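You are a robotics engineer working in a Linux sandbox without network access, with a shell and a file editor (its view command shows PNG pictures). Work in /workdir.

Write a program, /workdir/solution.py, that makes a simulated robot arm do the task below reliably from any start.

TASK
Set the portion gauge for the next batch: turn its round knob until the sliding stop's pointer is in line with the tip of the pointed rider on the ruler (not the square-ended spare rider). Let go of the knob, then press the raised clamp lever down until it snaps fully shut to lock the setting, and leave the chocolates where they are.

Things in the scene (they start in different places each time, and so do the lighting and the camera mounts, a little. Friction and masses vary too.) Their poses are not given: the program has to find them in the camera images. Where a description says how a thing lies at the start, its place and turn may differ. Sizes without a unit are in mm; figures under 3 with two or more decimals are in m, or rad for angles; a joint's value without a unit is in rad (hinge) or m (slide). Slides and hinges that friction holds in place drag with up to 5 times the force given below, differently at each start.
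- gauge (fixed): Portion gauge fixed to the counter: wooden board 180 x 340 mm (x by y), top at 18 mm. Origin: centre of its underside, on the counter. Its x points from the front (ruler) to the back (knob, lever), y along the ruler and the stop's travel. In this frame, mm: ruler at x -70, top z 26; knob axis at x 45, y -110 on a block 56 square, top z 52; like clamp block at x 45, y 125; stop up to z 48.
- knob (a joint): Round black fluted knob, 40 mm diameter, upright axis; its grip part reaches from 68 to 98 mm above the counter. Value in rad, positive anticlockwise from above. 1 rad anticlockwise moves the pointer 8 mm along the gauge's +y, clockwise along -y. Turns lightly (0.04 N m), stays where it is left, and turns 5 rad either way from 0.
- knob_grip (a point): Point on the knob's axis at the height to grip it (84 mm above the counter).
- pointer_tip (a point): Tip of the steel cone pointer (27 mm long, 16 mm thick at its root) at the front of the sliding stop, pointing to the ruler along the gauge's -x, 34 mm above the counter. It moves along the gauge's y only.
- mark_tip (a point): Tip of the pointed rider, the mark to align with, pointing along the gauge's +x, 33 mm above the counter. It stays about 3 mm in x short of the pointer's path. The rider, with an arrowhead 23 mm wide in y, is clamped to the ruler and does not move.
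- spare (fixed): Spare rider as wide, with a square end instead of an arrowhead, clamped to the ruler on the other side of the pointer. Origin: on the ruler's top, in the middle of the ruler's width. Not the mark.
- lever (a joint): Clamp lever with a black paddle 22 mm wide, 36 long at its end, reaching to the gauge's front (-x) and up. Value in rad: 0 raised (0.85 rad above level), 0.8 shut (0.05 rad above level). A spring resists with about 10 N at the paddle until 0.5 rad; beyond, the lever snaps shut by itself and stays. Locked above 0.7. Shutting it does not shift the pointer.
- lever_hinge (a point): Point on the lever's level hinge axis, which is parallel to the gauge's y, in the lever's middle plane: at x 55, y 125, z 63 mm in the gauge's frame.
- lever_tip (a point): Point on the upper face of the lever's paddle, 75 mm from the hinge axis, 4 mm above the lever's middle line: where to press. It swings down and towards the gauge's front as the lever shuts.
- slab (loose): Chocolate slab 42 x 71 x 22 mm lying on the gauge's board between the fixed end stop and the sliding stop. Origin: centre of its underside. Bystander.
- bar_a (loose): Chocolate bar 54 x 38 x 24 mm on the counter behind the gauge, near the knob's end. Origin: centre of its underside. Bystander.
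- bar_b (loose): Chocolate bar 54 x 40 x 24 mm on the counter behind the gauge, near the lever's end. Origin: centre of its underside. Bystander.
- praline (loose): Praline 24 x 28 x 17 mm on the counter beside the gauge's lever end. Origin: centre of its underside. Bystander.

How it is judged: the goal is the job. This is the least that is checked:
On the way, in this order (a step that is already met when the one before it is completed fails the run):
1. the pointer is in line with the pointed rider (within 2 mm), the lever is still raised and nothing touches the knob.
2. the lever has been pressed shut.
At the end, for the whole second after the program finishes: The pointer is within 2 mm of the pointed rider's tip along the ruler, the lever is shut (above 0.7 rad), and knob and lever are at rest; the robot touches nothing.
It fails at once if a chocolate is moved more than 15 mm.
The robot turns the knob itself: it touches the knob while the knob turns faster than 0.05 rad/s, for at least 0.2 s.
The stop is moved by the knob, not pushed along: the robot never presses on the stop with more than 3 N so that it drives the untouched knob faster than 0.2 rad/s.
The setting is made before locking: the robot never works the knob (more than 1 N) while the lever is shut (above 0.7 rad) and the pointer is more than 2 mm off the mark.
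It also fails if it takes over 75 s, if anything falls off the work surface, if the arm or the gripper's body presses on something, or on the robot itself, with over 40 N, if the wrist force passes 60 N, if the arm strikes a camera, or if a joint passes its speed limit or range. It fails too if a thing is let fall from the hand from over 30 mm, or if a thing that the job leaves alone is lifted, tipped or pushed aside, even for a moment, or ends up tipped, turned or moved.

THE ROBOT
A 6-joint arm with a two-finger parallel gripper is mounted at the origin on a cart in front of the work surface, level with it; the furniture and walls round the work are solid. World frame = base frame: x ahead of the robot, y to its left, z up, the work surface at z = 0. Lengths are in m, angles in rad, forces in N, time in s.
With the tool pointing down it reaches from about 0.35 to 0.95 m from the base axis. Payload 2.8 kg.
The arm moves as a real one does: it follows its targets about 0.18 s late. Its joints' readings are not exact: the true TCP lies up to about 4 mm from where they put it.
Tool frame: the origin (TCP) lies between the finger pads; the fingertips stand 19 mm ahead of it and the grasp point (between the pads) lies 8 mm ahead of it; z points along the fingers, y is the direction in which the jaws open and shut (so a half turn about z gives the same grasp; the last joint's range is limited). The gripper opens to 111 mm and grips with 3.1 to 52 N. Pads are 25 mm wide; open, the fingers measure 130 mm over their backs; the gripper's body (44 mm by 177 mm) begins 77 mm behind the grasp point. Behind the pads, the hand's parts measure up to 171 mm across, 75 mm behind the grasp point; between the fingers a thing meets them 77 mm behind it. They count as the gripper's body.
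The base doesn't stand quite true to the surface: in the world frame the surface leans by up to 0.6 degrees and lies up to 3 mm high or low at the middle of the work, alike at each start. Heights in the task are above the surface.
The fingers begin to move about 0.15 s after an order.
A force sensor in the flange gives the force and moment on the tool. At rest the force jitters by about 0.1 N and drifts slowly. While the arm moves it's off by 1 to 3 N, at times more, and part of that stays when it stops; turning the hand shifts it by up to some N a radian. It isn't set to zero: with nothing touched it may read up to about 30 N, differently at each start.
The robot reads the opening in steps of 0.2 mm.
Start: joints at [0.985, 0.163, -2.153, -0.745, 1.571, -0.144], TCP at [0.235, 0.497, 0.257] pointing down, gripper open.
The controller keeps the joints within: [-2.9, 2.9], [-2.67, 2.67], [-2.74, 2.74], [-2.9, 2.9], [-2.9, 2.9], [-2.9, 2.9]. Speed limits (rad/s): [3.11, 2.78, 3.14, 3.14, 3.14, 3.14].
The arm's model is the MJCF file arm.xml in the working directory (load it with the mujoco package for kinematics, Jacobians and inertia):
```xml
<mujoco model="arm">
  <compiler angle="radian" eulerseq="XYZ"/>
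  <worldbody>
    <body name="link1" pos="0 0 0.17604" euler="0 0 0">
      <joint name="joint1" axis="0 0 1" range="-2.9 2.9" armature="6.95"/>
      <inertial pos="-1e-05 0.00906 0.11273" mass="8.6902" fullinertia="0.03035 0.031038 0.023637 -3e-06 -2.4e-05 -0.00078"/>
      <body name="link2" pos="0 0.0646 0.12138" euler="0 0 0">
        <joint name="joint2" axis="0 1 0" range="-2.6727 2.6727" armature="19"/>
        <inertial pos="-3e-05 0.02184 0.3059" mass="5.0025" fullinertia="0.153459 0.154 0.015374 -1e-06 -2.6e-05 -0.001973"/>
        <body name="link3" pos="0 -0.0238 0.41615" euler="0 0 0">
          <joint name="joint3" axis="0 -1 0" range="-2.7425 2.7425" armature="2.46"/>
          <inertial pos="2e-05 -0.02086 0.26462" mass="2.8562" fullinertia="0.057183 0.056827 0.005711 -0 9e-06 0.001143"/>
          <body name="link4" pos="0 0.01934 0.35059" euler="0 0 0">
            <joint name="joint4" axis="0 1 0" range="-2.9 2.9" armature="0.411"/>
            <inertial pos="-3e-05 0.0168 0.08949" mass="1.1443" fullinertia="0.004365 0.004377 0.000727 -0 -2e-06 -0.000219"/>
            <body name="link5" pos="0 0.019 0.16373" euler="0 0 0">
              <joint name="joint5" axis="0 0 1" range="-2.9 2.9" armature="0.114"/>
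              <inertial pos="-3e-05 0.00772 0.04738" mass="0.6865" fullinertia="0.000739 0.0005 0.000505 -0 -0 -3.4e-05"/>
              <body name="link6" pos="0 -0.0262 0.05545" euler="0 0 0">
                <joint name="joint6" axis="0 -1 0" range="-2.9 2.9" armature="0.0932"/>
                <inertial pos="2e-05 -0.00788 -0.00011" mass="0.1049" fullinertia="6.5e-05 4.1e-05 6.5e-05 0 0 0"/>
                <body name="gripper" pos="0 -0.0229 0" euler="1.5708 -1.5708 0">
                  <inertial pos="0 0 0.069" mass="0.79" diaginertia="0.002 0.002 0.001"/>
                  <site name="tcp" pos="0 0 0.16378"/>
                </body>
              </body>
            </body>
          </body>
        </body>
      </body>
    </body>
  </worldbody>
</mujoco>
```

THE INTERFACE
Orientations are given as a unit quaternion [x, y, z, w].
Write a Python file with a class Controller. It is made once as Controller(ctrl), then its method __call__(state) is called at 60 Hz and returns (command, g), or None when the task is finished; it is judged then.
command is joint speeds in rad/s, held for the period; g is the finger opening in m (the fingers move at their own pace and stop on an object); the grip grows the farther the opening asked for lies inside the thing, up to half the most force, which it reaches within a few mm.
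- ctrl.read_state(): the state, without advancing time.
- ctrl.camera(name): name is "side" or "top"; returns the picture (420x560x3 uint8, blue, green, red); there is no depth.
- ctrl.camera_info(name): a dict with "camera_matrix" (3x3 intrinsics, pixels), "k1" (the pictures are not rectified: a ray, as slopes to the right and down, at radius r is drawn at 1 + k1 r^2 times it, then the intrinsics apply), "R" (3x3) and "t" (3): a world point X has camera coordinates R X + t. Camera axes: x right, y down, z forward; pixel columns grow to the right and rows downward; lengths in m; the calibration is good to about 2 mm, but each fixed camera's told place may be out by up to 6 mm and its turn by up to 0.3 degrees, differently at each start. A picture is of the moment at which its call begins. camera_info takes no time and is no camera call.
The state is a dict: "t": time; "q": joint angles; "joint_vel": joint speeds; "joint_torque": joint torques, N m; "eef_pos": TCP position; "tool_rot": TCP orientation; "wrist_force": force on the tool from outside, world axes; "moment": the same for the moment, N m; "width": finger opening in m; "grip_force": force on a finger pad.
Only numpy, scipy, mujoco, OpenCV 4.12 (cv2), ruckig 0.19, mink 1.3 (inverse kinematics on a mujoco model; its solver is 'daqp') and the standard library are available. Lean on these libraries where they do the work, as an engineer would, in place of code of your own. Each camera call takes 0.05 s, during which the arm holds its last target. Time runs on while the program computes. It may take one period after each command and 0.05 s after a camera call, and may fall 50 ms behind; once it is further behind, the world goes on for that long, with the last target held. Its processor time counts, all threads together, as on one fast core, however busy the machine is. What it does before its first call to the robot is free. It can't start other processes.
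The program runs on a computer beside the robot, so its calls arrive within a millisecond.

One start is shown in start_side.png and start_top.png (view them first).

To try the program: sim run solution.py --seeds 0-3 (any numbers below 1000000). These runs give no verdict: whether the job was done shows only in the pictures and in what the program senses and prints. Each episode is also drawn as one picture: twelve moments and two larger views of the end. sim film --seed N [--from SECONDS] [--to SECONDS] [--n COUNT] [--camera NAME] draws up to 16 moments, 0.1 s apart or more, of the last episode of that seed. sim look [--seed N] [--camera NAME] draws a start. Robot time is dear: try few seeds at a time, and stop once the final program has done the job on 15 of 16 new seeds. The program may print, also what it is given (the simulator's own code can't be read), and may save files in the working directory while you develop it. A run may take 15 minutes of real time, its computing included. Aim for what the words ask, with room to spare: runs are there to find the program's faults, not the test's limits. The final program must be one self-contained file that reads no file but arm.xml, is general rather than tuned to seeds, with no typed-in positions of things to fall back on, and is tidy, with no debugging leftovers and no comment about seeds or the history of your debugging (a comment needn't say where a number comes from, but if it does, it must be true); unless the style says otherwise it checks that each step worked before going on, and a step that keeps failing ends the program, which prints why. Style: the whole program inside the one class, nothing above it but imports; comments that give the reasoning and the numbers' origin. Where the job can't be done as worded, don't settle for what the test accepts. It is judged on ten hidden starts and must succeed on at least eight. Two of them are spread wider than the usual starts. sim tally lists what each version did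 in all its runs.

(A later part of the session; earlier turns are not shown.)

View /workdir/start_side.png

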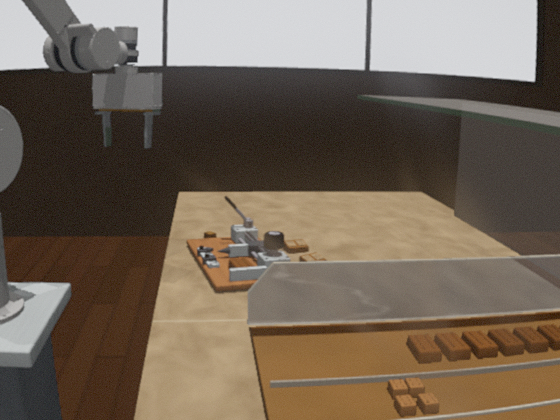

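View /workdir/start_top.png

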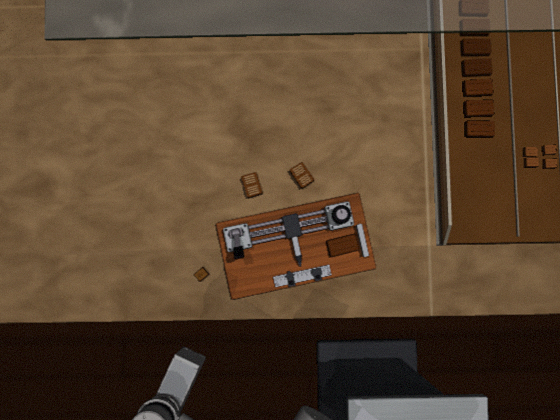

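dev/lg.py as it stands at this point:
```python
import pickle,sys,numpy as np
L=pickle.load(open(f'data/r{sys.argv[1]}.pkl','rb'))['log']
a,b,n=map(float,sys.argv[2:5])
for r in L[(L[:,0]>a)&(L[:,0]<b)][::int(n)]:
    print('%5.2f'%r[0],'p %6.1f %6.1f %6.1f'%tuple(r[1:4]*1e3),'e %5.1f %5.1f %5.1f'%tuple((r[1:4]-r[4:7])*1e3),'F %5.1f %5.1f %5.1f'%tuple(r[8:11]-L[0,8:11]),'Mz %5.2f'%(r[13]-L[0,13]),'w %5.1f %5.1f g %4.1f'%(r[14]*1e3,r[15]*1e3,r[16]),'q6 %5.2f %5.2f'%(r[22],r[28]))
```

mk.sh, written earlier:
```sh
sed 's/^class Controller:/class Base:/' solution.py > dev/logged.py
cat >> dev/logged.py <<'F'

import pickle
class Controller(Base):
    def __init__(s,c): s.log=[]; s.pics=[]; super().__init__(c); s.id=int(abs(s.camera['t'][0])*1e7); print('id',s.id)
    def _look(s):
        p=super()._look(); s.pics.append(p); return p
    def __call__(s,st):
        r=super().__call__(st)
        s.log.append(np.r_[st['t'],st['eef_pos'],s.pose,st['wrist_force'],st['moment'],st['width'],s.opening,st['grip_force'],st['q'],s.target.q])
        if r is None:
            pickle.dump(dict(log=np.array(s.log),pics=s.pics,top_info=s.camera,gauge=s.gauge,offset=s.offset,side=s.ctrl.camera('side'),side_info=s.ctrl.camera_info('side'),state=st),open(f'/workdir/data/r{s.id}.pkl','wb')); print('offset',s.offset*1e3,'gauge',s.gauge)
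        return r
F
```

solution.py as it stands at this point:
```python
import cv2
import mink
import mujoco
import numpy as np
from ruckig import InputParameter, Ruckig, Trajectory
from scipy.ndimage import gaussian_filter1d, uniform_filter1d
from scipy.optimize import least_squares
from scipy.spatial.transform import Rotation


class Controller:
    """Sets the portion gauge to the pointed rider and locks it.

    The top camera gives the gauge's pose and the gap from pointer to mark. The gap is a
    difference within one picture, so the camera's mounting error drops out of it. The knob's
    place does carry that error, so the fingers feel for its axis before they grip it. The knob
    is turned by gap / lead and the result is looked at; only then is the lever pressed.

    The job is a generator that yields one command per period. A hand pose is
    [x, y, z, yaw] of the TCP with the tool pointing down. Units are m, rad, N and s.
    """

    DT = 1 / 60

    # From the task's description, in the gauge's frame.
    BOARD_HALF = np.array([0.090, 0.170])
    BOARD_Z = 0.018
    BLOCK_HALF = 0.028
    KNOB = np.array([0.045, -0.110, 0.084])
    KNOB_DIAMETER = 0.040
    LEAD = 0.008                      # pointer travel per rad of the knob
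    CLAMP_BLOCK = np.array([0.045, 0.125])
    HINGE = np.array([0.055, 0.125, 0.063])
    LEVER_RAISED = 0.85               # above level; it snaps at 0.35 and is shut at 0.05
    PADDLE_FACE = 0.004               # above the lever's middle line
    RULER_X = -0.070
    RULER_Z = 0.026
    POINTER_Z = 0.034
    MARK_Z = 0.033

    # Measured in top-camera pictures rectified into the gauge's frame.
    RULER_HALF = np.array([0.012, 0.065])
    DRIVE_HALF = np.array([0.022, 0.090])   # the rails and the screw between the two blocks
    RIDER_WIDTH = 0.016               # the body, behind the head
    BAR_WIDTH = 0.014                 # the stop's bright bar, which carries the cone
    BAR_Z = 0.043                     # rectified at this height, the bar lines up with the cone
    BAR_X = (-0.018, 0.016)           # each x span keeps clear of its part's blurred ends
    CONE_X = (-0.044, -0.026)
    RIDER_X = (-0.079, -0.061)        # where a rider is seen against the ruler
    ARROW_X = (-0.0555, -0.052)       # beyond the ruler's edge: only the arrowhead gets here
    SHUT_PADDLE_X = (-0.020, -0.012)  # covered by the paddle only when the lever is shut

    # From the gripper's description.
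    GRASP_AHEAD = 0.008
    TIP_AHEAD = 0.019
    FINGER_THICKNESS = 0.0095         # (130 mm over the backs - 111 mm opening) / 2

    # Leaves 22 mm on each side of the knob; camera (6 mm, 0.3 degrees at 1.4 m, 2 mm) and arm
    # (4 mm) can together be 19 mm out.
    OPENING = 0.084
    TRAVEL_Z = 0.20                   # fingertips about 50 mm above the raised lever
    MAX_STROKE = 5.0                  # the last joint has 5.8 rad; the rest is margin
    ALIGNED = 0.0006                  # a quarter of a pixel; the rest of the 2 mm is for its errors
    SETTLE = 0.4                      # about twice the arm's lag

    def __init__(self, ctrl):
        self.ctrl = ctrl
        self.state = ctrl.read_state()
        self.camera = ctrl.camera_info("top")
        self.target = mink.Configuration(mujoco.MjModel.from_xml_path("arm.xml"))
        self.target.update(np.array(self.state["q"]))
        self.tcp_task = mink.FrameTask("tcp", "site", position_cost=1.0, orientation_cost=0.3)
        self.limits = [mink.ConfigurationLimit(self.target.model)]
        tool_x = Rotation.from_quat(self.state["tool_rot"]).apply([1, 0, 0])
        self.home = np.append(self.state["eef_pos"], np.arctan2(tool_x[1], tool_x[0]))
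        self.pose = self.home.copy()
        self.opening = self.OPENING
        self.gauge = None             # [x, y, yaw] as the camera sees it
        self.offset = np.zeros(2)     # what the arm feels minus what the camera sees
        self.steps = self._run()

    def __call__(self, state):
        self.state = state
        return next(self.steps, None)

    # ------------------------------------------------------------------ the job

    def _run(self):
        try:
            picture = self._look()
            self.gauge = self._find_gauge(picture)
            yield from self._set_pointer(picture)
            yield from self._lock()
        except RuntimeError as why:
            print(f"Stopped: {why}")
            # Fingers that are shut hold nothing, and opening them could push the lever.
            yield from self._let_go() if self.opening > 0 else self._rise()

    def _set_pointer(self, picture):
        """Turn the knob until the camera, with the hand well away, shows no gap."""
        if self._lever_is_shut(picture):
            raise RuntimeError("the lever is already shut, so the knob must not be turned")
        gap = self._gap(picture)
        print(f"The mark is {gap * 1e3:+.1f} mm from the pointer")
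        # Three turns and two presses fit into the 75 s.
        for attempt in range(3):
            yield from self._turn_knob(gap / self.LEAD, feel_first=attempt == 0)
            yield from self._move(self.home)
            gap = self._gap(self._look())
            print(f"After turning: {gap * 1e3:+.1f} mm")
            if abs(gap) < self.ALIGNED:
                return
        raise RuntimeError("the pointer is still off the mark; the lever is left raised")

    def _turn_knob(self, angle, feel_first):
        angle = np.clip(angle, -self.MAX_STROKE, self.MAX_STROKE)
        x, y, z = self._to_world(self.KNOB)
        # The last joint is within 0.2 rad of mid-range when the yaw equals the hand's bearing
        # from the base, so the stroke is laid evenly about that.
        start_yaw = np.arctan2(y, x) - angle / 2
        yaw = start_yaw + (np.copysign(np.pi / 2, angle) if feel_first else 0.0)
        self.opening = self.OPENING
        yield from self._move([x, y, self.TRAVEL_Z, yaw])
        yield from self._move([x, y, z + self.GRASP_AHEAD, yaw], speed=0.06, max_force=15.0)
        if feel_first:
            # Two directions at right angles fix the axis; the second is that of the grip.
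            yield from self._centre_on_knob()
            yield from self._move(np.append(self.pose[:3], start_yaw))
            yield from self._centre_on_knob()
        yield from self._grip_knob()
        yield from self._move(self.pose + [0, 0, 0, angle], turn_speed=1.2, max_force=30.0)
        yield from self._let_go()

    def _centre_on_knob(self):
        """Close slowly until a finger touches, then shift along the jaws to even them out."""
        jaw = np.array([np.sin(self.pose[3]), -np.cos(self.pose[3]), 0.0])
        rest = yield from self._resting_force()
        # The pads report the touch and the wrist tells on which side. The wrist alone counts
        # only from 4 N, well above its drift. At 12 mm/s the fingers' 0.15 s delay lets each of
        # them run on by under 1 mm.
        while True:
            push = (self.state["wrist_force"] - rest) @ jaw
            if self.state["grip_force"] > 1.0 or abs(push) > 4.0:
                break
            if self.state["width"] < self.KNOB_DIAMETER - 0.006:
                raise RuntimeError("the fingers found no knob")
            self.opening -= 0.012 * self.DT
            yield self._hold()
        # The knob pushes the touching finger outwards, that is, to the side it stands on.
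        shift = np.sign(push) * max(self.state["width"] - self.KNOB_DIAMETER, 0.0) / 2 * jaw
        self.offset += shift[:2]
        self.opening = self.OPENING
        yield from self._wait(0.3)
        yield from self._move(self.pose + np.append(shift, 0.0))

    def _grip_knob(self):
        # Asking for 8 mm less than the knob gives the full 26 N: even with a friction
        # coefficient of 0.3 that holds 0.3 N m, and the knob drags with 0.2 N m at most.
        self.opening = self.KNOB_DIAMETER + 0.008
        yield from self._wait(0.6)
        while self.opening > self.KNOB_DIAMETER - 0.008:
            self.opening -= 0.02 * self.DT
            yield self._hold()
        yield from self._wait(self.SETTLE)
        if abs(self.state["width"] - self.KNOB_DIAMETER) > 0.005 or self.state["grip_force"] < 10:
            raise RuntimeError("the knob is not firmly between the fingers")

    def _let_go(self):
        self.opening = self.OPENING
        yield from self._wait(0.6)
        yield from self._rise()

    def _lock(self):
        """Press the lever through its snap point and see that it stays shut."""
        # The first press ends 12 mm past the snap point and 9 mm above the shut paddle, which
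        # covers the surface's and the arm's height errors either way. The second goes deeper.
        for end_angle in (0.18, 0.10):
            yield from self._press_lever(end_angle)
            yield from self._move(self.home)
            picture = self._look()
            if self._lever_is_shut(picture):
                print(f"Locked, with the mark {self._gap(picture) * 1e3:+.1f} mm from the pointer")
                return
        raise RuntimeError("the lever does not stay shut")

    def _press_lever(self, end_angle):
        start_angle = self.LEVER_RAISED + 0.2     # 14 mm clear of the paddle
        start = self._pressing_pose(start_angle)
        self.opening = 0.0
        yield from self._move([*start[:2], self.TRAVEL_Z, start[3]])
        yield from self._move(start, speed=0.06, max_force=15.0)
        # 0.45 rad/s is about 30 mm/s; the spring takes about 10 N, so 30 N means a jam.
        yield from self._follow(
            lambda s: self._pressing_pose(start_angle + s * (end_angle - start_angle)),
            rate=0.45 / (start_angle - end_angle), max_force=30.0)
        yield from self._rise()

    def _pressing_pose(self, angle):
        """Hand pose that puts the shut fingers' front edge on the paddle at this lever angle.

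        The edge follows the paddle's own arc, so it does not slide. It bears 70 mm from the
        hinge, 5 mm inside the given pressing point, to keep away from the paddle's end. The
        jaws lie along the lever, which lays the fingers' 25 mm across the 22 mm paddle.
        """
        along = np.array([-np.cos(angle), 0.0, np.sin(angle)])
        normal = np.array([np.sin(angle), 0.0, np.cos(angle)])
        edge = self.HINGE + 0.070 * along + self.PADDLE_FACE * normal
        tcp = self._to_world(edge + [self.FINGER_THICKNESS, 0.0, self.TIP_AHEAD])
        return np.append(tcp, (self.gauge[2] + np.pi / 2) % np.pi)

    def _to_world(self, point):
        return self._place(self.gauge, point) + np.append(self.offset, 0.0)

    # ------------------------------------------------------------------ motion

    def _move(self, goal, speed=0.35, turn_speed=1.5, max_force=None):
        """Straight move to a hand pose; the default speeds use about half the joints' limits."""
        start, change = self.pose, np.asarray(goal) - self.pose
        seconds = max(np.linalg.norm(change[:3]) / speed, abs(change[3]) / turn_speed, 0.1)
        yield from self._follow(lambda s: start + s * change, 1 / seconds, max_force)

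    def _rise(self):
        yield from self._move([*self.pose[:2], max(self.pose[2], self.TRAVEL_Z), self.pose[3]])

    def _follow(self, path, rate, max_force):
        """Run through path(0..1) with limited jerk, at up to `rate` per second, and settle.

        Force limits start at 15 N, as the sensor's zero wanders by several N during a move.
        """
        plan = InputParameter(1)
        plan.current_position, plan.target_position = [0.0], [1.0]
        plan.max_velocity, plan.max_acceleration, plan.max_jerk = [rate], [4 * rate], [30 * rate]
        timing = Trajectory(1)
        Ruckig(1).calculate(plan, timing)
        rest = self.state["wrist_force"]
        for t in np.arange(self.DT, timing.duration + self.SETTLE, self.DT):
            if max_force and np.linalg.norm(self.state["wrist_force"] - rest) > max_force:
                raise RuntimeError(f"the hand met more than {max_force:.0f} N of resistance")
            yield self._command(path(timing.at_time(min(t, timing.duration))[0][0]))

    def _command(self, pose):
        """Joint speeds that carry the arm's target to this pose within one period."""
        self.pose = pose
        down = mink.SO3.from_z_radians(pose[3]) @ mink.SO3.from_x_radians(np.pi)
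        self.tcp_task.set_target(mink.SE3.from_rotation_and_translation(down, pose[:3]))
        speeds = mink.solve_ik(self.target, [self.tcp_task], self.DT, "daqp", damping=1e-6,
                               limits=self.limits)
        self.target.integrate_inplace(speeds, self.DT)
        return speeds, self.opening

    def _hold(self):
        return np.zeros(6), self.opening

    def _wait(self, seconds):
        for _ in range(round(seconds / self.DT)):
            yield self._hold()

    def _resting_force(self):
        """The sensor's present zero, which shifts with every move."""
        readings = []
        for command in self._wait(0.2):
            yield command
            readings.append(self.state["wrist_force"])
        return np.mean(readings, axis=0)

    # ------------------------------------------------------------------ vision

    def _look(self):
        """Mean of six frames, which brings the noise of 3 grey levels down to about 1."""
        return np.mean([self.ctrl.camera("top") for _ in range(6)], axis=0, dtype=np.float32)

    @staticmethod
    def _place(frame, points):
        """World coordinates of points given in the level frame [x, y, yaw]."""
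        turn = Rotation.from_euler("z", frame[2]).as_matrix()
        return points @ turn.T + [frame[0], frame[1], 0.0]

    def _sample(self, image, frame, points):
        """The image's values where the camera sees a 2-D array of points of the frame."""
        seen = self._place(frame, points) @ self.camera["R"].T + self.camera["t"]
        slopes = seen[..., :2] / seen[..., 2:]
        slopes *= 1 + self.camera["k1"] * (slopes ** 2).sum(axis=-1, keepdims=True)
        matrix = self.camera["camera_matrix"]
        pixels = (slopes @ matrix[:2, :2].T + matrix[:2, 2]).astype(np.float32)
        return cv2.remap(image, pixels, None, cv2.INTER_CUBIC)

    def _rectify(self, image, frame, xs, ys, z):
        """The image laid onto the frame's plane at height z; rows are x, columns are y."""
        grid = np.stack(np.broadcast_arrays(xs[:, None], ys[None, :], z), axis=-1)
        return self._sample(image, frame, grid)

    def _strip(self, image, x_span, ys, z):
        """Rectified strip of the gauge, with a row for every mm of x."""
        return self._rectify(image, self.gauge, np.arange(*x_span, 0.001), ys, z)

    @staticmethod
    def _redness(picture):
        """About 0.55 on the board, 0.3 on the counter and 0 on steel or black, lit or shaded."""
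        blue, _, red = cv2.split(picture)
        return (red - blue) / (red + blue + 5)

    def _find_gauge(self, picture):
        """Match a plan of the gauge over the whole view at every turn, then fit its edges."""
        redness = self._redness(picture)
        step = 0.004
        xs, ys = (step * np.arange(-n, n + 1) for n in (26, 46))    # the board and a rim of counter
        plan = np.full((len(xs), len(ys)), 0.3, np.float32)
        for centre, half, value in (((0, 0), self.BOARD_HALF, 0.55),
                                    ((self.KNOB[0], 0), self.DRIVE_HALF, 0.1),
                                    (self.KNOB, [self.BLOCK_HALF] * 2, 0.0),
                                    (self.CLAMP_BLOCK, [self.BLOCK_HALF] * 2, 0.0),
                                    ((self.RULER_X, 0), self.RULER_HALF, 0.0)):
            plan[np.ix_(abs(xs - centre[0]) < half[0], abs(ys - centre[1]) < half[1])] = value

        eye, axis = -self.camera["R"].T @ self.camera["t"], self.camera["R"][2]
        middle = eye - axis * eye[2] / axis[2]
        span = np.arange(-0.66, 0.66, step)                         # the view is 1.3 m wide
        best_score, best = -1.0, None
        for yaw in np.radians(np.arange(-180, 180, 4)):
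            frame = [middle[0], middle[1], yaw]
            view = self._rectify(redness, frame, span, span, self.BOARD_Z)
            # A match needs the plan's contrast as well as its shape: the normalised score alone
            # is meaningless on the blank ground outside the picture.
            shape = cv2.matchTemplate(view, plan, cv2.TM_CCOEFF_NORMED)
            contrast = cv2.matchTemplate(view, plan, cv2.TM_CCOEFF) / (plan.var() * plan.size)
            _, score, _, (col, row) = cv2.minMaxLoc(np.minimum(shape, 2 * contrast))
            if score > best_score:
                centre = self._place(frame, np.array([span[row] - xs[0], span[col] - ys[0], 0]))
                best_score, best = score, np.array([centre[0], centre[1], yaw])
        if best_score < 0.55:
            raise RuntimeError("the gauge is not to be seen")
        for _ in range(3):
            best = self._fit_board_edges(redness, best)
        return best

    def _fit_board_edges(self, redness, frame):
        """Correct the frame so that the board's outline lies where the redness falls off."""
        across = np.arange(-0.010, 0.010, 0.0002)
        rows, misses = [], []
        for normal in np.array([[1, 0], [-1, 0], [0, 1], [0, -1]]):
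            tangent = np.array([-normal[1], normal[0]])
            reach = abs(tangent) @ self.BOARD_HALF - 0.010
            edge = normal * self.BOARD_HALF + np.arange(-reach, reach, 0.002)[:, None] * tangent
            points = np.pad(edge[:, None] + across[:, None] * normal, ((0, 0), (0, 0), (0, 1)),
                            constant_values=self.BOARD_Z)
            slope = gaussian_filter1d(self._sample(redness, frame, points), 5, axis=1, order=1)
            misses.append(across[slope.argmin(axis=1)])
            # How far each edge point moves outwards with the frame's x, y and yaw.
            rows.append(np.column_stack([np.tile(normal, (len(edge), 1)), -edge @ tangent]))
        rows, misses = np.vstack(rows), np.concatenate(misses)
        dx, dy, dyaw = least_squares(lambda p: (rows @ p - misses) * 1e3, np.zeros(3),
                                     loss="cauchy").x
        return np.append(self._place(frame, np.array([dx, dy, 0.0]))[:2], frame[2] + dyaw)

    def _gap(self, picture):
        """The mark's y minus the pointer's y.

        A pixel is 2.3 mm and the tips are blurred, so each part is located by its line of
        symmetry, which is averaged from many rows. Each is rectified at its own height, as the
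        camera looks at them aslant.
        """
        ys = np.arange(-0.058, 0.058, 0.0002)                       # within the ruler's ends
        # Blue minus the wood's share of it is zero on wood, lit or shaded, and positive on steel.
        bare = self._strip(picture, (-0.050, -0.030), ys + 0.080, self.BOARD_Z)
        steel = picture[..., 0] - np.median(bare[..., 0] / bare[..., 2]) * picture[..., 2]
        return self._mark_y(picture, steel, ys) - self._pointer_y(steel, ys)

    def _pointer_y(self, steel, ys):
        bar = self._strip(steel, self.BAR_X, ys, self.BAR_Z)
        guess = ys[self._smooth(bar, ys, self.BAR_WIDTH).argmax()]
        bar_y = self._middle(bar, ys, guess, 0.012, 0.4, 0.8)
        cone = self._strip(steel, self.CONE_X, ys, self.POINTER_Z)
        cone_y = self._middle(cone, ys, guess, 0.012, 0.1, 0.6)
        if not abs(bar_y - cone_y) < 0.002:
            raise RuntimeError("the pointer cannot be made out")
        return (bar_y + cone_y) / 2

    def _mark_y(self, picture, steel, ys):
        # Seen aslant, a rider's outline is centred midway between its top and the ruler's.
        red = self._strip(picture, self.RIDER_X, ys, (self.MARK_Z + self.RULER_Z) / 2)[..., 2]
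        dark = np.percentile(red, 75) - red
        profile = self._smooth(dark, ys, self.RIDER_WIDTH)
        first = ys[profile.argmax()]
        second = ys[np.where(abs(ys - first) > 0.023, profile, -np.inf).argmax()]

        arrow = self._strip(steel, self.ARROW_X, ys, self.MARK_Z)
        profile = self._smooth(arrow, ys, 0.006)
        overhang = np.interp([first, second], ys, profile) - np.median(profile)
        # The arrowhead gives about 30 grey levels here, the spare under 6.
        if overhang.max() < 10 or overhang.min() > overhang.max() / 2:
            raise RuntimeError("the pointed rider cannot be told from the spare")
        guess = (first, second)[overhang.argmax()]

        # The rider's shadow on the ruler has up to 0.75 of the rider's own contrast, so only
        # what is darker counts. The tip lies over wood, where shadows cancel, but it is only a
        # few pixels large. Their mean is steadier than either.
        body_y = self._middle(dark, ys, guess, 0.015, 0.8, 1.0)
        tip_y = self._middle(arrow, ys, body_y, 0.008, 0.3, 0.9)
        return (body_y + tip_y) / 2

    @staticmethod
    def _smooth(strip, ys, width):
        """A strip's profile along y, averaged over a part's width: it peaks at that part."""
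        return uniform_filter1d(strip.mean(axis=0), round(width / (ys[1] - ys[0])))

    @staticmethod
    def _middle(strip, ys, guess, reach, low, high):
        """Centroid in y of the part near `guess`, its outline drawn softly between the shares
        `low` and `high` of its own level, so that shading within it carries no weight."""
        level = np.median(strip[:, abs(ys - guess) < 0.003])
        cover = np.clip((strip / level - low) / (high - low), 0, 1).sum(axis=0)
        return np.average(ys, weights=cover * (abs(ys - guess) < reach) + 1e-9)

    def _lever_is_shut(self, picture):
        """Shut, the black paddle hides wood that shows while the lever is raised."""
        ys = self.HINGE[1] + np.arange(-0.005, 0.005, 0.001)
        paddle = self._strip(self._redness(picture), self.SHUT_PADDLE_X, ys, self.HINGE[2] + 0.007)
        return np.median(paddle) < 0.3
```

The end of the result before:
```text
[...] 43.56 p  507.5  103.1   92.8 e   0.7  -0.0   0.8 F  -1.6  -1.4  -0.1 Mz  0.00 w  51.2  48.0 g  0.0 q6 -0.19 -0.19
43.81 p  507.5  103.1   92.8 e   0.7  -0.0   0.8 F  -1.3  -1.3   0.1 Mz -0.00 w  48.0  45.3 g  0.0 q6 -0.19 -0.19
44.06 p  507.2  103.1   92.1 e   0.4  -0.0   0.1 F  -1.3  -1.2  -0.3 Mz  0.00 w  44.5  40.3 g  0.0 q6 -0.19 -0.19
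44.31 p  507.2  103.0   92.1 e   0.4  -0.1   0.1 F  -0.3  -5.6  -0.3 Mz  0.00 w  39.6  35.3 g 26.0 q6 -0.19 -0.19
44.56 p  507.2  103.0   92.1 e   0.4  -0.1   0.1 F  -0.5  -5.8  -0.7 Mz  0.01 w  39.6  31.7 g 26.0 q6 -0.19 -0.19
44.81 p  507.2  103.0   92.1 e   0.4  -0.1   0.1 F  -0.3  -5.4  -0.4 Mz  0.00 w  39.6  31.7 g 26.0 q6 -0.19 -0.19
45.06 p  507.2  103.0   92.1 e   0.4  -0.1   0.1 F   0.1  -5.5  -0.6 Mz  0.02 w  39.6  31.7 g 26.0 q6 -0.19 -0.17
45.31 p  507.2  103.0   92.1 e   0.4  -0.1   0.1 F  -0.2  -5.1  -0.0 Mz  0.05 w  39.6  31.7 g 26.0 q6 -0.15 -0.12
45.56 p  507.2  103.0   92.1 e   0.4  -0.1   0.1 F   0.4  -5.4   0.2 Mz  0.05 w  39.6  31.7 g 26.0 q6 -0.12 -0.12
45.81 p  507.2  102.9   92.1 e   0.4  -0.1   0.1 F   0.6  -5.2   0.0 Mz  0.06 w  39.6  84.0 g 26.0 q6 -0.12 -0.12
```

```bash
cd /workdir; python - <<'E'
s=open('solution.py').read()
def R(a,b):
    global s
    assert s.count(a)==1,a
    s=s.replace(a,b)
R("""At 12 mm/s the fingers' 0.15 s delay lets each of
        # them run on by under 1 mm.""","""At 6 mm/s the fingers' 0.15 s delay lets each of
        # them run on by under 0.5 mm, which keeps the touch light although the arm is stiff.""")
R("0.012 * self.DT","0.006 * self.DT")
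R('["grip_force"] > 1.0','["grip_force"] > 0.5')
R("# Three turns and two presses fit into the 75 s.","# The first turn is done after about 35 s and each further one takes 12 s, so three\n        # leave time for the lever.")
R("""        yield from self._move(self.pose + [0, 0, 0, angle], turn_speed=1.2, max_force=30.0)""","""        # Half a mm off the axis already loads the wrist with 10 to 15 N; 40 N means a jam.
        yield from self._move(self.pose + [0, 0, 0, angle], turn_speed=1.2, max_force=40.0)""")
R("""        # The first press ends 12 mm past the snap point and 9 mm above the shut paddle, which
        # covers the surface's and the arm's height errors either way. The second goes deeper.""","""        # The first press ends 12 mm past the snap point and 9 mm above the shut paddle, which
        # leaves room for height errors either way. The second goes deeper.""")
open('solution.py','w').write(s)
E
awk 'length>100' solution.py; sim run solution.py --seeds 100-103
```

```text
seed 100: ran (41.39 s, 0.94 s of it while the program computed)
  peaks (forces smoothed over 0.04 s; joint_speed as a share of its limit): {'wrist_N': 20.76, 'joint_speed': 0.48}
  printed:
    The mark is +26.8 mm from the pointer
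    After turning: -0.1 mm
    Locked, with the mark +0.0 mm from the pointer
seed 101: ran (45.66 s, 0.88 s of it while the program computed)
  peaks (forces smoothed over 0.04 s; joint_speed as a share of its limit): {'wrist_N': 26.71, 'joint_speed': 0.48}
  printed:
    The mark is -25.9 mm from the pointer
    After turning: -0.0 mm
    Locked, with the mark -0.0 mm from the pointer
seed 102: ran (44.1 s, 0.9 s of it while the program computed)
  peaks (forces smoothed over 0.04 s; joint_speed as a share of its limit): {'wrist_N': 14.16, 'joint_speed': 0.48}
  printed:
    The mark is -31.2 mm from the pointer
    After turning: -0.0 mm
    Locked, with the mark +0.1 mm from the pointer
seed 103: ran (39.17 s, 0.87 s of it while the program computed)
  peaks (forces smoothed over 0.04 s; joint_speed as a share of its limit): {'wrist_N': 12.23, 'joint_speed': 0.48}
  printed:
    The mark is +16.3 mm from the pointer
    After turning: +0.1 mm
    Locked, with the mark +0.1 mm from the pointer
seed 100 drawn, picture: /workdir/pics/film_23_100.png
seed 101 drawn, picture: /workdir/pics/film_23_101.png
seed 102 drawn, picture: /workdir/pics/film_23_102.png
seed 103 drawn, picture: /workdir/pics/film_23_103.png
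4 run
```

```bash
cd /workdir; sh dev/mk.sh; sim run dev/logged.py --seeds 101 | tee dev/o.txt; id=$(grep -oP "id \K\d+" dev/o.txt); python dev/lg.py $id 0 50 8 | awk '{f=sqrt($11^2+$12^2+$13^2); if ($20>0 || f>9) print}' | head -70
```

```text
seed 101: ran (45.71 s, 0.88 s of it while the program computed)
  peaks (forces smoothed over 0.04 s; joint_speed as a share of its limit): {'wrist_N': 26.71, 'joint_speed': 0.48}
  printed:
    id 2957420
    The mark is -25.9 mm from the pointer
    After turning: -0.0 mm
    Locked, with the mark -0.0 mm from the pointer
    offset [ 0.51040164 -1.49365539] gauge [0.56797291 0.22670166 0.04671706]
seed 101 drawn, picture: /workdir/pics/film_24_101.png
1 run
13.32 p  618.4  118.8   92.0 e   0.4  -0.1   0.0 F   2.1  -2.9   0.1 Mz  0.21 w  42.9  84.0 g  1.9 q6 -0.17 -0.17
23.99 p  618.8  117.3   92.0 e   0.3  -0.1   0.0 F   2.7   0.1  -1.0 Mz  0.28 w  39.9  84.0 g  2.5 q6 -1.74 -1.74
26.39 p  619.0  117.3   92.9 e   0.4  -0.1   0.9 F  -8.5  -1.8   4.5 Mz  0.30 w  39.6  34.0 g 26.0 q6 -1.74 -1.74
26.52 p  619.0  117.3   92.9 e   0.4  -0.1   0.9 F  -8.5  -2.1   4.6 Mz  0.30 w  39.6  31.7 g 26.0 q6 -1.74 -1.74
26.66 p  619.0  117.3   92.9 e   0.4  -0.1   0.9 F  -8.2  -1.9   4.3 Mz  0.29 w  39.6  31.7 g 26.0 q6 -1.74 -1.74
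26.79 p  619.0  117.3   92.9 e   0.4  -0.1   0.9 F  -8.6  -2.0   4.5 Mz  0.29 w  39.6  31.7 g 26.0 q6 -1.74 -1.74
26.93 p  619.0  117.3   92.9 e   0.4  -0.1   0.9 F  -8.5  -1.8   4.5 Mz  0.29 w  39.6  31.7 g 26.0 q6 -1.74 -1.74
27.06 p  619.0  117.3   92.9 e   0.4  -0.1   0.9 F  -8.4  -2.0   4.5 Mz  0.30 w  39.6  31.7 g 26.0 q6 -1.74 -1.72
27.19 p  619.0  117.3   92.9 e   0.4  -0.1   0.9 F  -8.3  -2.0   4.6 Mz  0.35 w  39.6  31.7 g 26.0 q6 -1.73 -1.63
27.32 p  619.0  117.3   92.9 e   0.4  -0.1   0.9 F  -8.6  -2.4   4.6 Mz  0.32 w  39.6  31.7 g 26.0 q6 -1.66 -1.47
27.46 p  618.9  117.3   92.9 e   0.4  -0.1   0.9 F  -8.4  -1.5   5.0 Mz  0.25 w  39.6  31.7 g 26.0 q6 -1.54 -1.31
27.59 p  618.9  117.3   92.9 e   0.4  -0.1   0.9 F  -9.1  -0.5   5.1 Mz  0.19 w  39.6  31.7 g 26.0 q6 -1.38 -1.15
27.73 p  618.9  117.3   92.9 e   0.4  -0.1   0.9 F -10.7  -2.3   5.4 Mz  0.11 w  39.6  31.7 g 26.0 q6 -1.23 -0.99
27.86 p  618.9  117.3   92.9 e   0.4  -0.1   0.9 F  -8.5  -1.8   5.3 Mz  0.09 w  39.6  31.7 g 26.0 q6 -1.07 -0.83
27.99 p  618.9  117.3   92.9 e   0.4  -0.1   0.9 F  -8.1  -1.9   5.9 Mz  0.04 w  39.6  31.7 g 26.0 q6 -0.91 -0.67
28.12 p  618.9  117.3   92.9 e   0.4  -0.1   0.9 F  -9.4  -0.9   5.5 Mz  0.06 w  39.6  31.7 g 26.0 q6 -0.75 -0.51
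28.26 p  618.9  117.3   92.9 e   0.4  -0.1   0.9 F  -7.3  -2.0   5.1 Mz  0.07 w  39.6  31.7 g 26.0 q6 -0.59 -0.35
28.39 p  618.9  117.3   92.9 e   0.4  -0.1   0.9 F  -8.3  -0.9   6.4 Mz  0.13 w  39.6  31.7 g 26.0 q6 -0.43 -0.19
28.52 p  618.9  117.3   92.9 e   0.4  -0.2   0.9 F  -8.2  -1.0   5.5 Mz  0.22 w  39.6  31.7 g 26.0 q6 -0.27 -0.03
28.66 p  618.9  117.3   92.9 e   0.4  -0.2   0.9 F  -7.3  -2.5   5.6 Mz  0.27 w  39.6  31.7 g 25.9 q6 -0.11  0.13
28.79 p  618.9  117.3   92.9 e   0.4  -0.2   0.9 F -10.2  -2.1   6.7 Mz  0.38 w  39.6  31.7 g 25.9 q6  0.05  0.29
28.93 p  618.9  117.2   92.9 e   0.3  -0.2   0.9 F  -8.9  -3.1   7.6 Mz  0.49 w  39.6  31.7 g 25.9 q6  0.21  0.45
29.06 p  618.9  117.2   92.8 e   0.3  -0.2   0.8 F -11.3  -2.5   9.2 Mz  0.61 w  39.6  31.7 g 25.9 q6  0.37  0.61
29.19 p  618.9  117.2   92.8 e   0.3  -0.2   0.8 F -11.3  -4.0  10.2 Mz  0.75 w  39.6  31.7 g 26.0 q6  0.53  0.77
29.32 p  618.9  117.2   92.8 e   0.3  -0.2   0.8 F -14.2  -4.2  11.3 Mz  0.86 w  39.6  31.7 g 26.0 q6  0.69  0.93
29.46 p  618.9  117.3   92.8 e   0.3  -0.2   0.8 F -14.3  -4.1  12.6 Mz  0.99 w  39.6  31.7 g 26.0 q6  0.85  1.09
29.59 p  618.9  117.3   92.8 e   0.3  -0.2   0.8 F -15.7  -3.3  13.6 Mz  1.16 w  39.6  31.7 g 26.0 q6  1.01  1.25
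29.73 p  618.9  117.3   92.8 e   0.3  -0.1   0.8 F -15.8  -4.7  16.6 Mz  1.27 w  39.6  31.7 g 26.0 q6  1.17  1.39
29.86 p  618.9  117.3   92.8 e   0.3  -0.1   0.8 F -16.9  -3.4  16.7 Mz  1.36 w  39.6  31.7 g 26.0 q6  1.32  1.48
29.99 p  618.9  117.4   92.9 e   0.3  -0.1   0.9 F -16.7  -2.9  13.7 Mz  1.43 w  39.6  31.7 g 26.1 q6  1.43  1.49
30.12 p  618.8  117.4   92.9 e   0.3  -0.1   0.9 F -14.7  -3.5   7.7 Mz  1.44 w  39.6  31.7 g 26.1 q6  1.47  1.49
30.26 p  618.8  117.4   92.9 e   0.3  -0.1   0.9 F -14.5  -3.0   7.9 Mz  1.44 w  39.6  31.7 g 26.1 q6  1.48  1.49
30.39 p  618.9  117.4   92.9 e   0.3  -0.1   0.9 F -15.1  -2.7   7.5 Mz  1.45 w  39.6  84.0 g 26.1 q6  1.48  1.49
30.52 p  618.8  117.4   92.9 e   0.3  -0.1   0.9 F -14.7  -2.7   7.3 Mz  1.43 w  39.6  84.0 g 26.1 q6  1.48  1.49
39.36 p  584.9  348.7  136.9 e   7.2  -2.1   5.2 F   7.3  -4.8   0.7 Mz  0.19 w   0.4   0.0 g  3.2 q6 -1.19 -1.19
39.49 p  582.3  348.9  135.6 e   7.5  -1.7   6.9 F   6.8  -3.1   0.4 Mz  0.20 w   0.4   0.0 g  3.1 q6 -1.19 -1.19
39.62 p  579.6  349.1  133.8 e   7.5  -1.4   8.4 F   7.1  -2.7   0.3 Mz  0.19 w   0.4   0.0 g  2.9 q6 -1.19 -1.19
39.76 p  576.6  349.0  130.5 e   7.0  -1.4   8.4 F   3.1  -4.8   4.7 Mz  0.19 w   0.4   0.0 g  2.8 q6 -1.19 -1.18
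39.89 p  573.4  349.0  126.6 e   6.1  -1.3   8.1 F   0.0  -5.8   5.1 Mz  0.23 w   0.4   0.0 g  2.4 q6 -1.19 -1.18
40.02 p  570.1  349.3  122.1 e   4.8  -0.9   7.2 F   0.8  -4.5   4.1 Mz  0.19 w   0.4   0.0 g  1.8 q6 -1.18 -1.18
40.16 p  567.0  349.9  117.4 e   3.6  -0.2   6.3 F   0.4  -2.5   1.2 Mz  0.21 w   0.4   0.0 g  1.1 q6 -1.18 -1.18
40.29 p  564.5  350.2  113.1 e   2.7   0.2   5.9 F  -0.4  -1.1   0.5 Mz  0.21 w   0.4   0.0 g  0.5 q6 -1.18 -1.18
```

```bash
cd /workdir; python - <<'E'
s=open('solution.py').read()
def R(a,b):
    global s
    assert s.count(a)==1,a
    s=s.replace(a,b)
R("""        yield from self._grip_knob()
        # Half a mm off the axis already loads the wrist with 10 to 15 N; 40 N means a jam.
        yield from self._move(self.pose + [0, 0, 0, angle], turn_speed=1.2, max_force=40.0)
""","""        rest = yield from self._resting_force()
        yield from self._grip_knob()
        yield from self._twist(angle, rest)
""")
R("""    def _let_go(self):""",'''    def _twist(self, angle, rest):
        """Turn the gripped knob at 1.2 rad/s, giving way to side force.

        The arm's measured stiffness is up to about 25 N/mm, so even half a mm off the axis
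        strains the knob. Giving way at 0.1 mm/s per N relieves that in 0.4 s, twice the arm's
        lag, so it does not swing. The first 4 N are ignored: turning shifts the sensor's zero.
        """
        start_yaw = self.pose[3]

        def path(s):
            side = (self.state["wrist_force"] - rest)[:2]
            excess = side * (1 - 4.0 / max(np.linalg.norm(side), 4.0))
            xy = self.pose[:2] + 0.0001 * excess * self.DT
            return np.array([*xy, self.pose[2], start_yaw + s * angle])

        yield from self._follow(path, rate=1.2 / max(abs(angle), 0.1), max_force=40.0)

    def _let_go(self):''')
R("The arm's measured stiffness is up to about 25 N/mm,","Judging by its forces, the arm yields only about 1 mm to 25 N,")
R('''        Judging by its forces, the arm yields only about 1 mm to 25 N, so even half a mm off the axis
        strains the knob. Giving way at 0.1 mm/s per N relieves that in 0.4 s, twice the arm's
        lag, so it does not swing. The first 4 N are ignored: turning shifts the sensor's zero.''','''        The arm is stiff, roughly 25 N/mm, so even half a mm off the axis strains the knob.
        Giving way at 0.1 mm/s per N relieves that in 0.4 s, twice the arm's lag, so it does
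        not swing. The first 4 N are ignored, as turning shifts the sensor's zero.''')
R('''    def _move(self, goal, speed=0.35, turn_speed=1.5, max_force=None):
        """Straight move to a hand pose; the default speeds use about half the joints' limits."""''','''    def _move(self, goal, speed=0.35, max_force=None):
        """Straight move to a hand pose; 0.35 m/s and 1.5 rad/s use about half the joints' speed."""''')
R("abs(change[3]) / turn_speed","abs(change[3]) / 1.5")
R("""        rest = self.state["wrist_force"]
        for t""","""        rest = np.array(self.state["wrist_force"])
        for t""")
open('solution.py','w').write(s)
E
sh dev/mk.sh; sim run dev/logged.py --seeds 101;  python dev/lg.py 2957420 26 31.5 12; sim run dev/logged.py --seeds 2
```

```text
seed 101: ran (45.91 s, 0.88 s of it while the program computed)
  peaks (forces smoothed over 0.04 s; joint_speed as a share of its limit): {'wrist_N': 18.23, 'joint_speed': 0.48}
  printed:
    id 2957420
    The mark is -25.9 mm from the pointer
    After turning: -0.0 mm
    Locked, with the mark -0.0 mm from the pointer
    offset [ 0.51040164 -1.49365539] gauge [0.56797291 0.22670166 0.04671706]
seed 101 drawn, picture: /workdir/pics/film_25_101.png
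1 run
26.01 p  619.0  117.3   92.9 e   0.4  -0.1   0.9 F  -1.6  -1.0   0.4 Mz  0.31 w  48.0  45.7 g  0.0 q6 -1.74 -1.74
26.21 p  619.0  117.3   92.9 e   0.4  -0.1   0.9 F  -1.8  -1.1   0.4 Mz  0.30 w  45.8  41.7 g  0.0 q6 -1.74 -1.74
26.41 p  619.0  117.3   92.9 e   0.4  -0.1   0.9 F  -1.7  -0.7   0.4 Mz  0.31 w  41.8  37.7 g  0.0 q6 -1.74 -1.74
26.61 p  619.0  117.3   92.9 e   0.4  -0.1   0.9 F  -8.3  -2.0   4.5 Mz  0.29 w  39.6  33.7 g 26.0 q6 -1.74 -1.74
26.81 p  619.0  117.3   92.9 e   0.4  -0.1   0.9 F  -8.3  -2.2   4.6 Mz  0.28 w  39.6  31.7 g 26.0 q6 -1.74 -1.74
27.01 p  619.0  117.3   92.9 e   0.4  -0.1   0.9 F  -8.2  -1.8   4.7 Mz  0.29 w  39.6  31.7 g 26.0 q6 -1.74 -1.74
27.21 p  619.0  117.3   92.9 e   0.4  -0.1   0.9 F  -8.3  -2.2   4.6 Mz  0.28 w  39.6  31.7 g 26.0 q6 -1.74 -1.74
27.41 p  619.0  117.3   92.9 e   0.5  -0.1   0.9 F  -7.9  -2.0   3.6 Mz  0.33 w  39.6  31.7 g 26.0 q6 -1.73 -1.61
27.61 p  618.9  117.3   92.9 e   0.5  -0.1   0.9 F  -8.9  -1.5   5.3 Mz  0.27 w  39.6  31.7 g 26.0 q6 -1.59 -1.37
27.81 p  618.9  117.3   92.9 e   0.6  -0.1   0.9 F  -8.0  -1.9   5.0 Mz  0.15 w  39.6  31.7 g 26.0 q6 -1.37 -1.13
28.01 p  618.9  117.3   92.9 e   0.6  -0.1   0.9 F  -9.3  -1.5   4.8 Mz  0.11 w  39.6  31.7 g 26.0 q6 -1.13 -0.89
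28.21 p  618.9  117.3   92.9 e   0.7  -0.1   0.9 F  -8.4  -0.9   5.1 Mz  0.07 w  39.6  31.7 g 26.0 q6 -0.89 -0.65
28.41 p  618.9  117.3   92.9 e   0.8  -0.1   0.9 F  -8.8  -1.4   6.3 Mz  0.06 w  39.6  31.7 g 26.0 q6 -0.65 -0.41
28.61 p  618.9  117.3   92.9 e   0.8  -0.1   0.9 F  -6.7  -1.7   5.4 Mz  0.15 w  39.6  31.7 g 26.0 q6 -0.41 -0.17
28.81 p  618.9  117.3   92.9 e   0.8  -0.1   0.9 F  -9.7  -1.6   6.1 Mz  0.26 w  39.6  31.7 g 25.9 q6 -0.17  0.07
29.01 p  618.9  117.3   92.9 e   0.9  -0.1   0.9 F  -8.9  -1.9   7.5 Mz  0.40 w  39.6  31.7 g 25.9 q6  0.07  0.31
29.21 p  618.9  117.2   92.8 e   1.0  -0.1   0.8 F -10.4  -3.8   8.6 Mz  0.55 w  39.6  31.7 g 25.9 q6  0.31  0.55
29.41 p  618.9  117.2   92.9 e   1.0  -0.1   0.9 F -11.2  -2.8   5.5 Mz  0.75 w  39.6  31.7 g 26.0 q6  0.55  0.79
29.61 p  618.8  117.3   92.9 e   1.1  -0.0   0.9 F -11.0  -3.7   1.0 Mz  0.96 w  39.6  31.7 g 26.0 q6  0.79  1.03
29.81 p  618.8  117.3   92.9 e   1.2   0.1   0.9 F -11.8  -3.8   3.2 Mz  1.13 w  39.6  31.7 g 26.0 q6  1.03  1.27
30.01 p  618.9  117.3   93.0 e   1.4   0.1   1.0 F -13.9  -2.7   6.7 Mz  1.33 w  39.6  31.7 g 26.1 q6  1.27  1.45
30.21 p  618.9  117.4   93.0 e   1.5   0.2   1.0 F -14.9  -3.8   7.2 Mz  1.40 w  39.6  31.7 g 26.1 q6  1.44  1.49
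30.41 p  618.8  117.4   93.0 e   1.7   0.2   1.0 F -14.6  -2.4   6.7 Mz  1.44 w  39.6  31.7 g 26.1 q6  1.48  1.49
30.61 p  618.8  117.4   93.0 e   1.8   0.2   1.0 F -13.4  -2.1   5.0 Mz  1.42 w  39.6  84.0 g 26.1 q6  1.48  1.49
30.81 p  619.1  117.3   93.4 e   2.1   0.2   1.4 F   2.8  -2.5   0.4 Mz  1.40 w  43.8  84.0 g  0.0 q6  1.48  1.49
31.01 p  619.2  117.3   93.9 e   2.2   0.2   1.9 F   2.4  -3.3   0.0 Mz  1.40 w  67.2  84.0 g  0.0 q6  1.49  1.49
31.21 p  618.0  117.3   93.2 e   1.0   0.1   1.2 F   3.3  -3.7  -0.4 Mz  1.44 w  83.4  84.0 g  0.0 q6  1.49  1.49
31.41 p  618.1  117.3   94.1 e   1.1   0.1 -18.4 F   2.9  -3.3  -1.7 Mz  1.43 w  84.1  84.0 g  0.0 q6  1.49  1.49
seed 2: ran (44.5 s, 0.9 s of it while the program computed)
  peaks (forces smoothed over 0.04 s; joint_speed as a share of its limit): {'wrist_N': 15.2, 'joint_speed': 0.48}
  printed:
    id 3374736
    The mark is -27.0 mm from the pointer
    After turning: +0.1 mm
    Locked, with the mark +0.1 mm from the pointer
    offset [-3.25211604 -2.49752648] gauge [ 0.48861404  0.22234629 -0.20447919]
seed 2 drawn, picture: /workdir/pics/film_26_2.png
1 run
```

```bash
cd /workdir; python - <<'E'
s=open('solution.py').read()
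a=s.index("        The arm is stiff, roughly"); b=s.index('        """\n        start_yaw')
s=s[:a]+"""        Friction in the arm's joints leaves the hand up to 1 mm off the axis, which can strain
        the knob with over 20 N. The target yields at 0.25 mm/s per N, slowly in view of the
        arm's lag. The first 4 N are ignored, as turning shifts the sensor's zero.
"""+s[b:]
s=s.replace("0.0001 * excess","0.00025 * excess")
open('solution.py','w').write(s)
E
sh dev/mk.sh; sim run dev/logged.py --seeds 101;  python dev/lg.py 2957420 27 31.5 12
```

```text
seed 101: ran (45.91 s, 0.88 s of it while the program computed)
  peaks (forces smoothed over 0.04 s; joint_speed as a share of its limit): {'wrist_N': 16.42, 'joint_speed': 0.48}
  printed:
    id 2957420
    The mark is -25.9 mm from the pointer
    After turning: -0.0 mm
    Locked, with the mark -0.0 mm from the pointer
    offset [ 0.51040164 -1.49365539] gauge [0.56797291 0.22670166 0.04671706]
seed 101 drawn, picture: /workdir/pics/film_27_101.png
1 run
27.01 p  619.0  117.3   92.9 e   0.4  -0.1   0.9 F  -8.2  -1.8   4.7 Mz  0.29 w  39.6  31.7 g 26.0 q6 -1.74 -1.74
27.21 p  619.0  117.3   92.9 e   0.5  -0.1   0.9 F  -8.4  -2.2   4.6 Mz  0.28 w  39.6  31.7 g 26.0 q6 -1.74 -1.74
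27.41 p  619.0  117.3   92.9 e   0.6  -0.1   0.9 F  -7.9  -2.0   3.6 Mz  0.33 w  39.6  31.7 g 26.0 q6 -1.73 -1.61
27.61 p  618.9  117.3   92.9 e   0.7  -0.1   0.9 F  -8.9  -1.5   5.3 Mz  0.27 w  39.6  31.7 g 26.0 q6 -1.59 -1.37
27.81 p  618.9  117.3   92.9 e   0.9  -0.0   0.9 F  -8.0  -1.9   5.0 Mz  0.15 w  39.6  31.7 g 26.0 q6 -1.37 -1.13
28.01 p  618.9  117.3   92.9 e   1.0  -0.0   0.9 F  -9.3  -1.5   4.8 Mz  0.11 w  39.6  31.7 g 26.0 q6 -1.13 -0.89
28.21 p  618.9  117.3   92.9 e   1.2   0.0   0.9 F  -8.4  -0.9   5.1 Mz  0.07 w  39.6  31.7 g 26.0 q6 -0.89 -0.65
28.41 p  618.9  117.3   92.9 e   1.3   0.0   0.9 F  -8.8  -1.4   6.3 Mz  0.06 w  39.6  31.7 g 26.0 q6 -0.65 -0.41
28.61 p  618.9  117.3   93.0 e   1.3  -0.0   1.0 F  -4.1  -1.5  -5.1 Mz  0.15 w  39.6  31.7 g 26.0 q6 -0.41 -0.17
28.81 p  618.9  117.3   93.0 e   1.3  -0.0   1.0 F  -7.1  -1.4  -4.3 Mz  0.26 w  39.6  31.7 g 25.9 q6 -0.17  0.07
29.01 p  618.9  117.3   92.9 e   1.3  -0.0   0.9 F  -6.3  -1.6  -3.0 Mz  0.40 w  39.6  31.7 g 25.9 q6  0.07  0.31
29.21 p  618.9  117.2   92.9 e   1.4  -0.0   0.9 F  -7.7  -3.5  -1.9 Mz  0.55 w  39.6  31.7 g 25.9 q6  0.31  0.55
29.41 p  618.9  117.2   92.9 e   1.6   0.0   0.9 F  -9.7  -2.6  -0.2 Mz  0.75 w  39.6  31.7 g 26.0 q6  0.55  0.79
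29.61 p  618.8  117.3   92.9 e   1.8   0.1   0.9 F -11.0  -3.7   1.1 Mz  0.96 w  39.6  31.7 g 26.0 q6  0.79  1.03
29.81 p  618.8  117.3   92.9 e   2.1   0.3   0.9 F -11.8  -3.8   3.2 Mz  1.13 w  39.6  31.7 g 26.0 q6  1.03  1.26
30.01 p  618.7  117.3   93.0 e   2.0   0.3   1.0 F   0.2  -1.0  -8.5 Mz  1.34 w  39.6  31.7 g 26.0 q6  1.27  1.45
30.21 p  618.7  117.3   93.0 e   2.0   0.3   1.0 F  -0.1  -2.2  -7.9 Mz  1.40 w  39.6  31.7 g 26.0 q6  1.44  1.49
30.41 p  618.6  117.3   93.0 e   1.8   0.3   1.0 F   7.8  -0.0  -7.0 Mz  1.44 w  39.6  31.7 g 26.0 q6  1.48  1.49
30.61 p  618.6  117.3   93.0 e   1.5   0.3   1.0 F  10.1   0.2  -6.6 Mz  1.43 w  39.6  84.0 g 26.0 q6  1.48  1.49
30.81 p  618.6  117.3   93.1 e   1.5   0.3   1.1 F   2.5  -2.5  -0.2 Mz  1.40 w  43.8  84.0 g  0.0 q6  1.49  1.49
31.01 p  618.7  117.3   93.9 e   1.6   0.3   1.9 F   2.4  -3.3  -0.1 Mz  1.40 w  67.2  84.0 g  0.0 q6  1.49  1.49
31.21 p  617.9  117.2   93.3 e   0.8   0.2   1.3 F   3.3  -3.7  -0.4 Mz  1.43 w  83.4  84.0 g  0.0 q6  1.49  1.49
31.41 p  618.0  117.3   94.2 e   0.9   0.2 -18.3 F   2.9  -3.3  -1.8 Mz  1.43 w  84.1  84.0 g  0.0 q6  1.49  1.49
```

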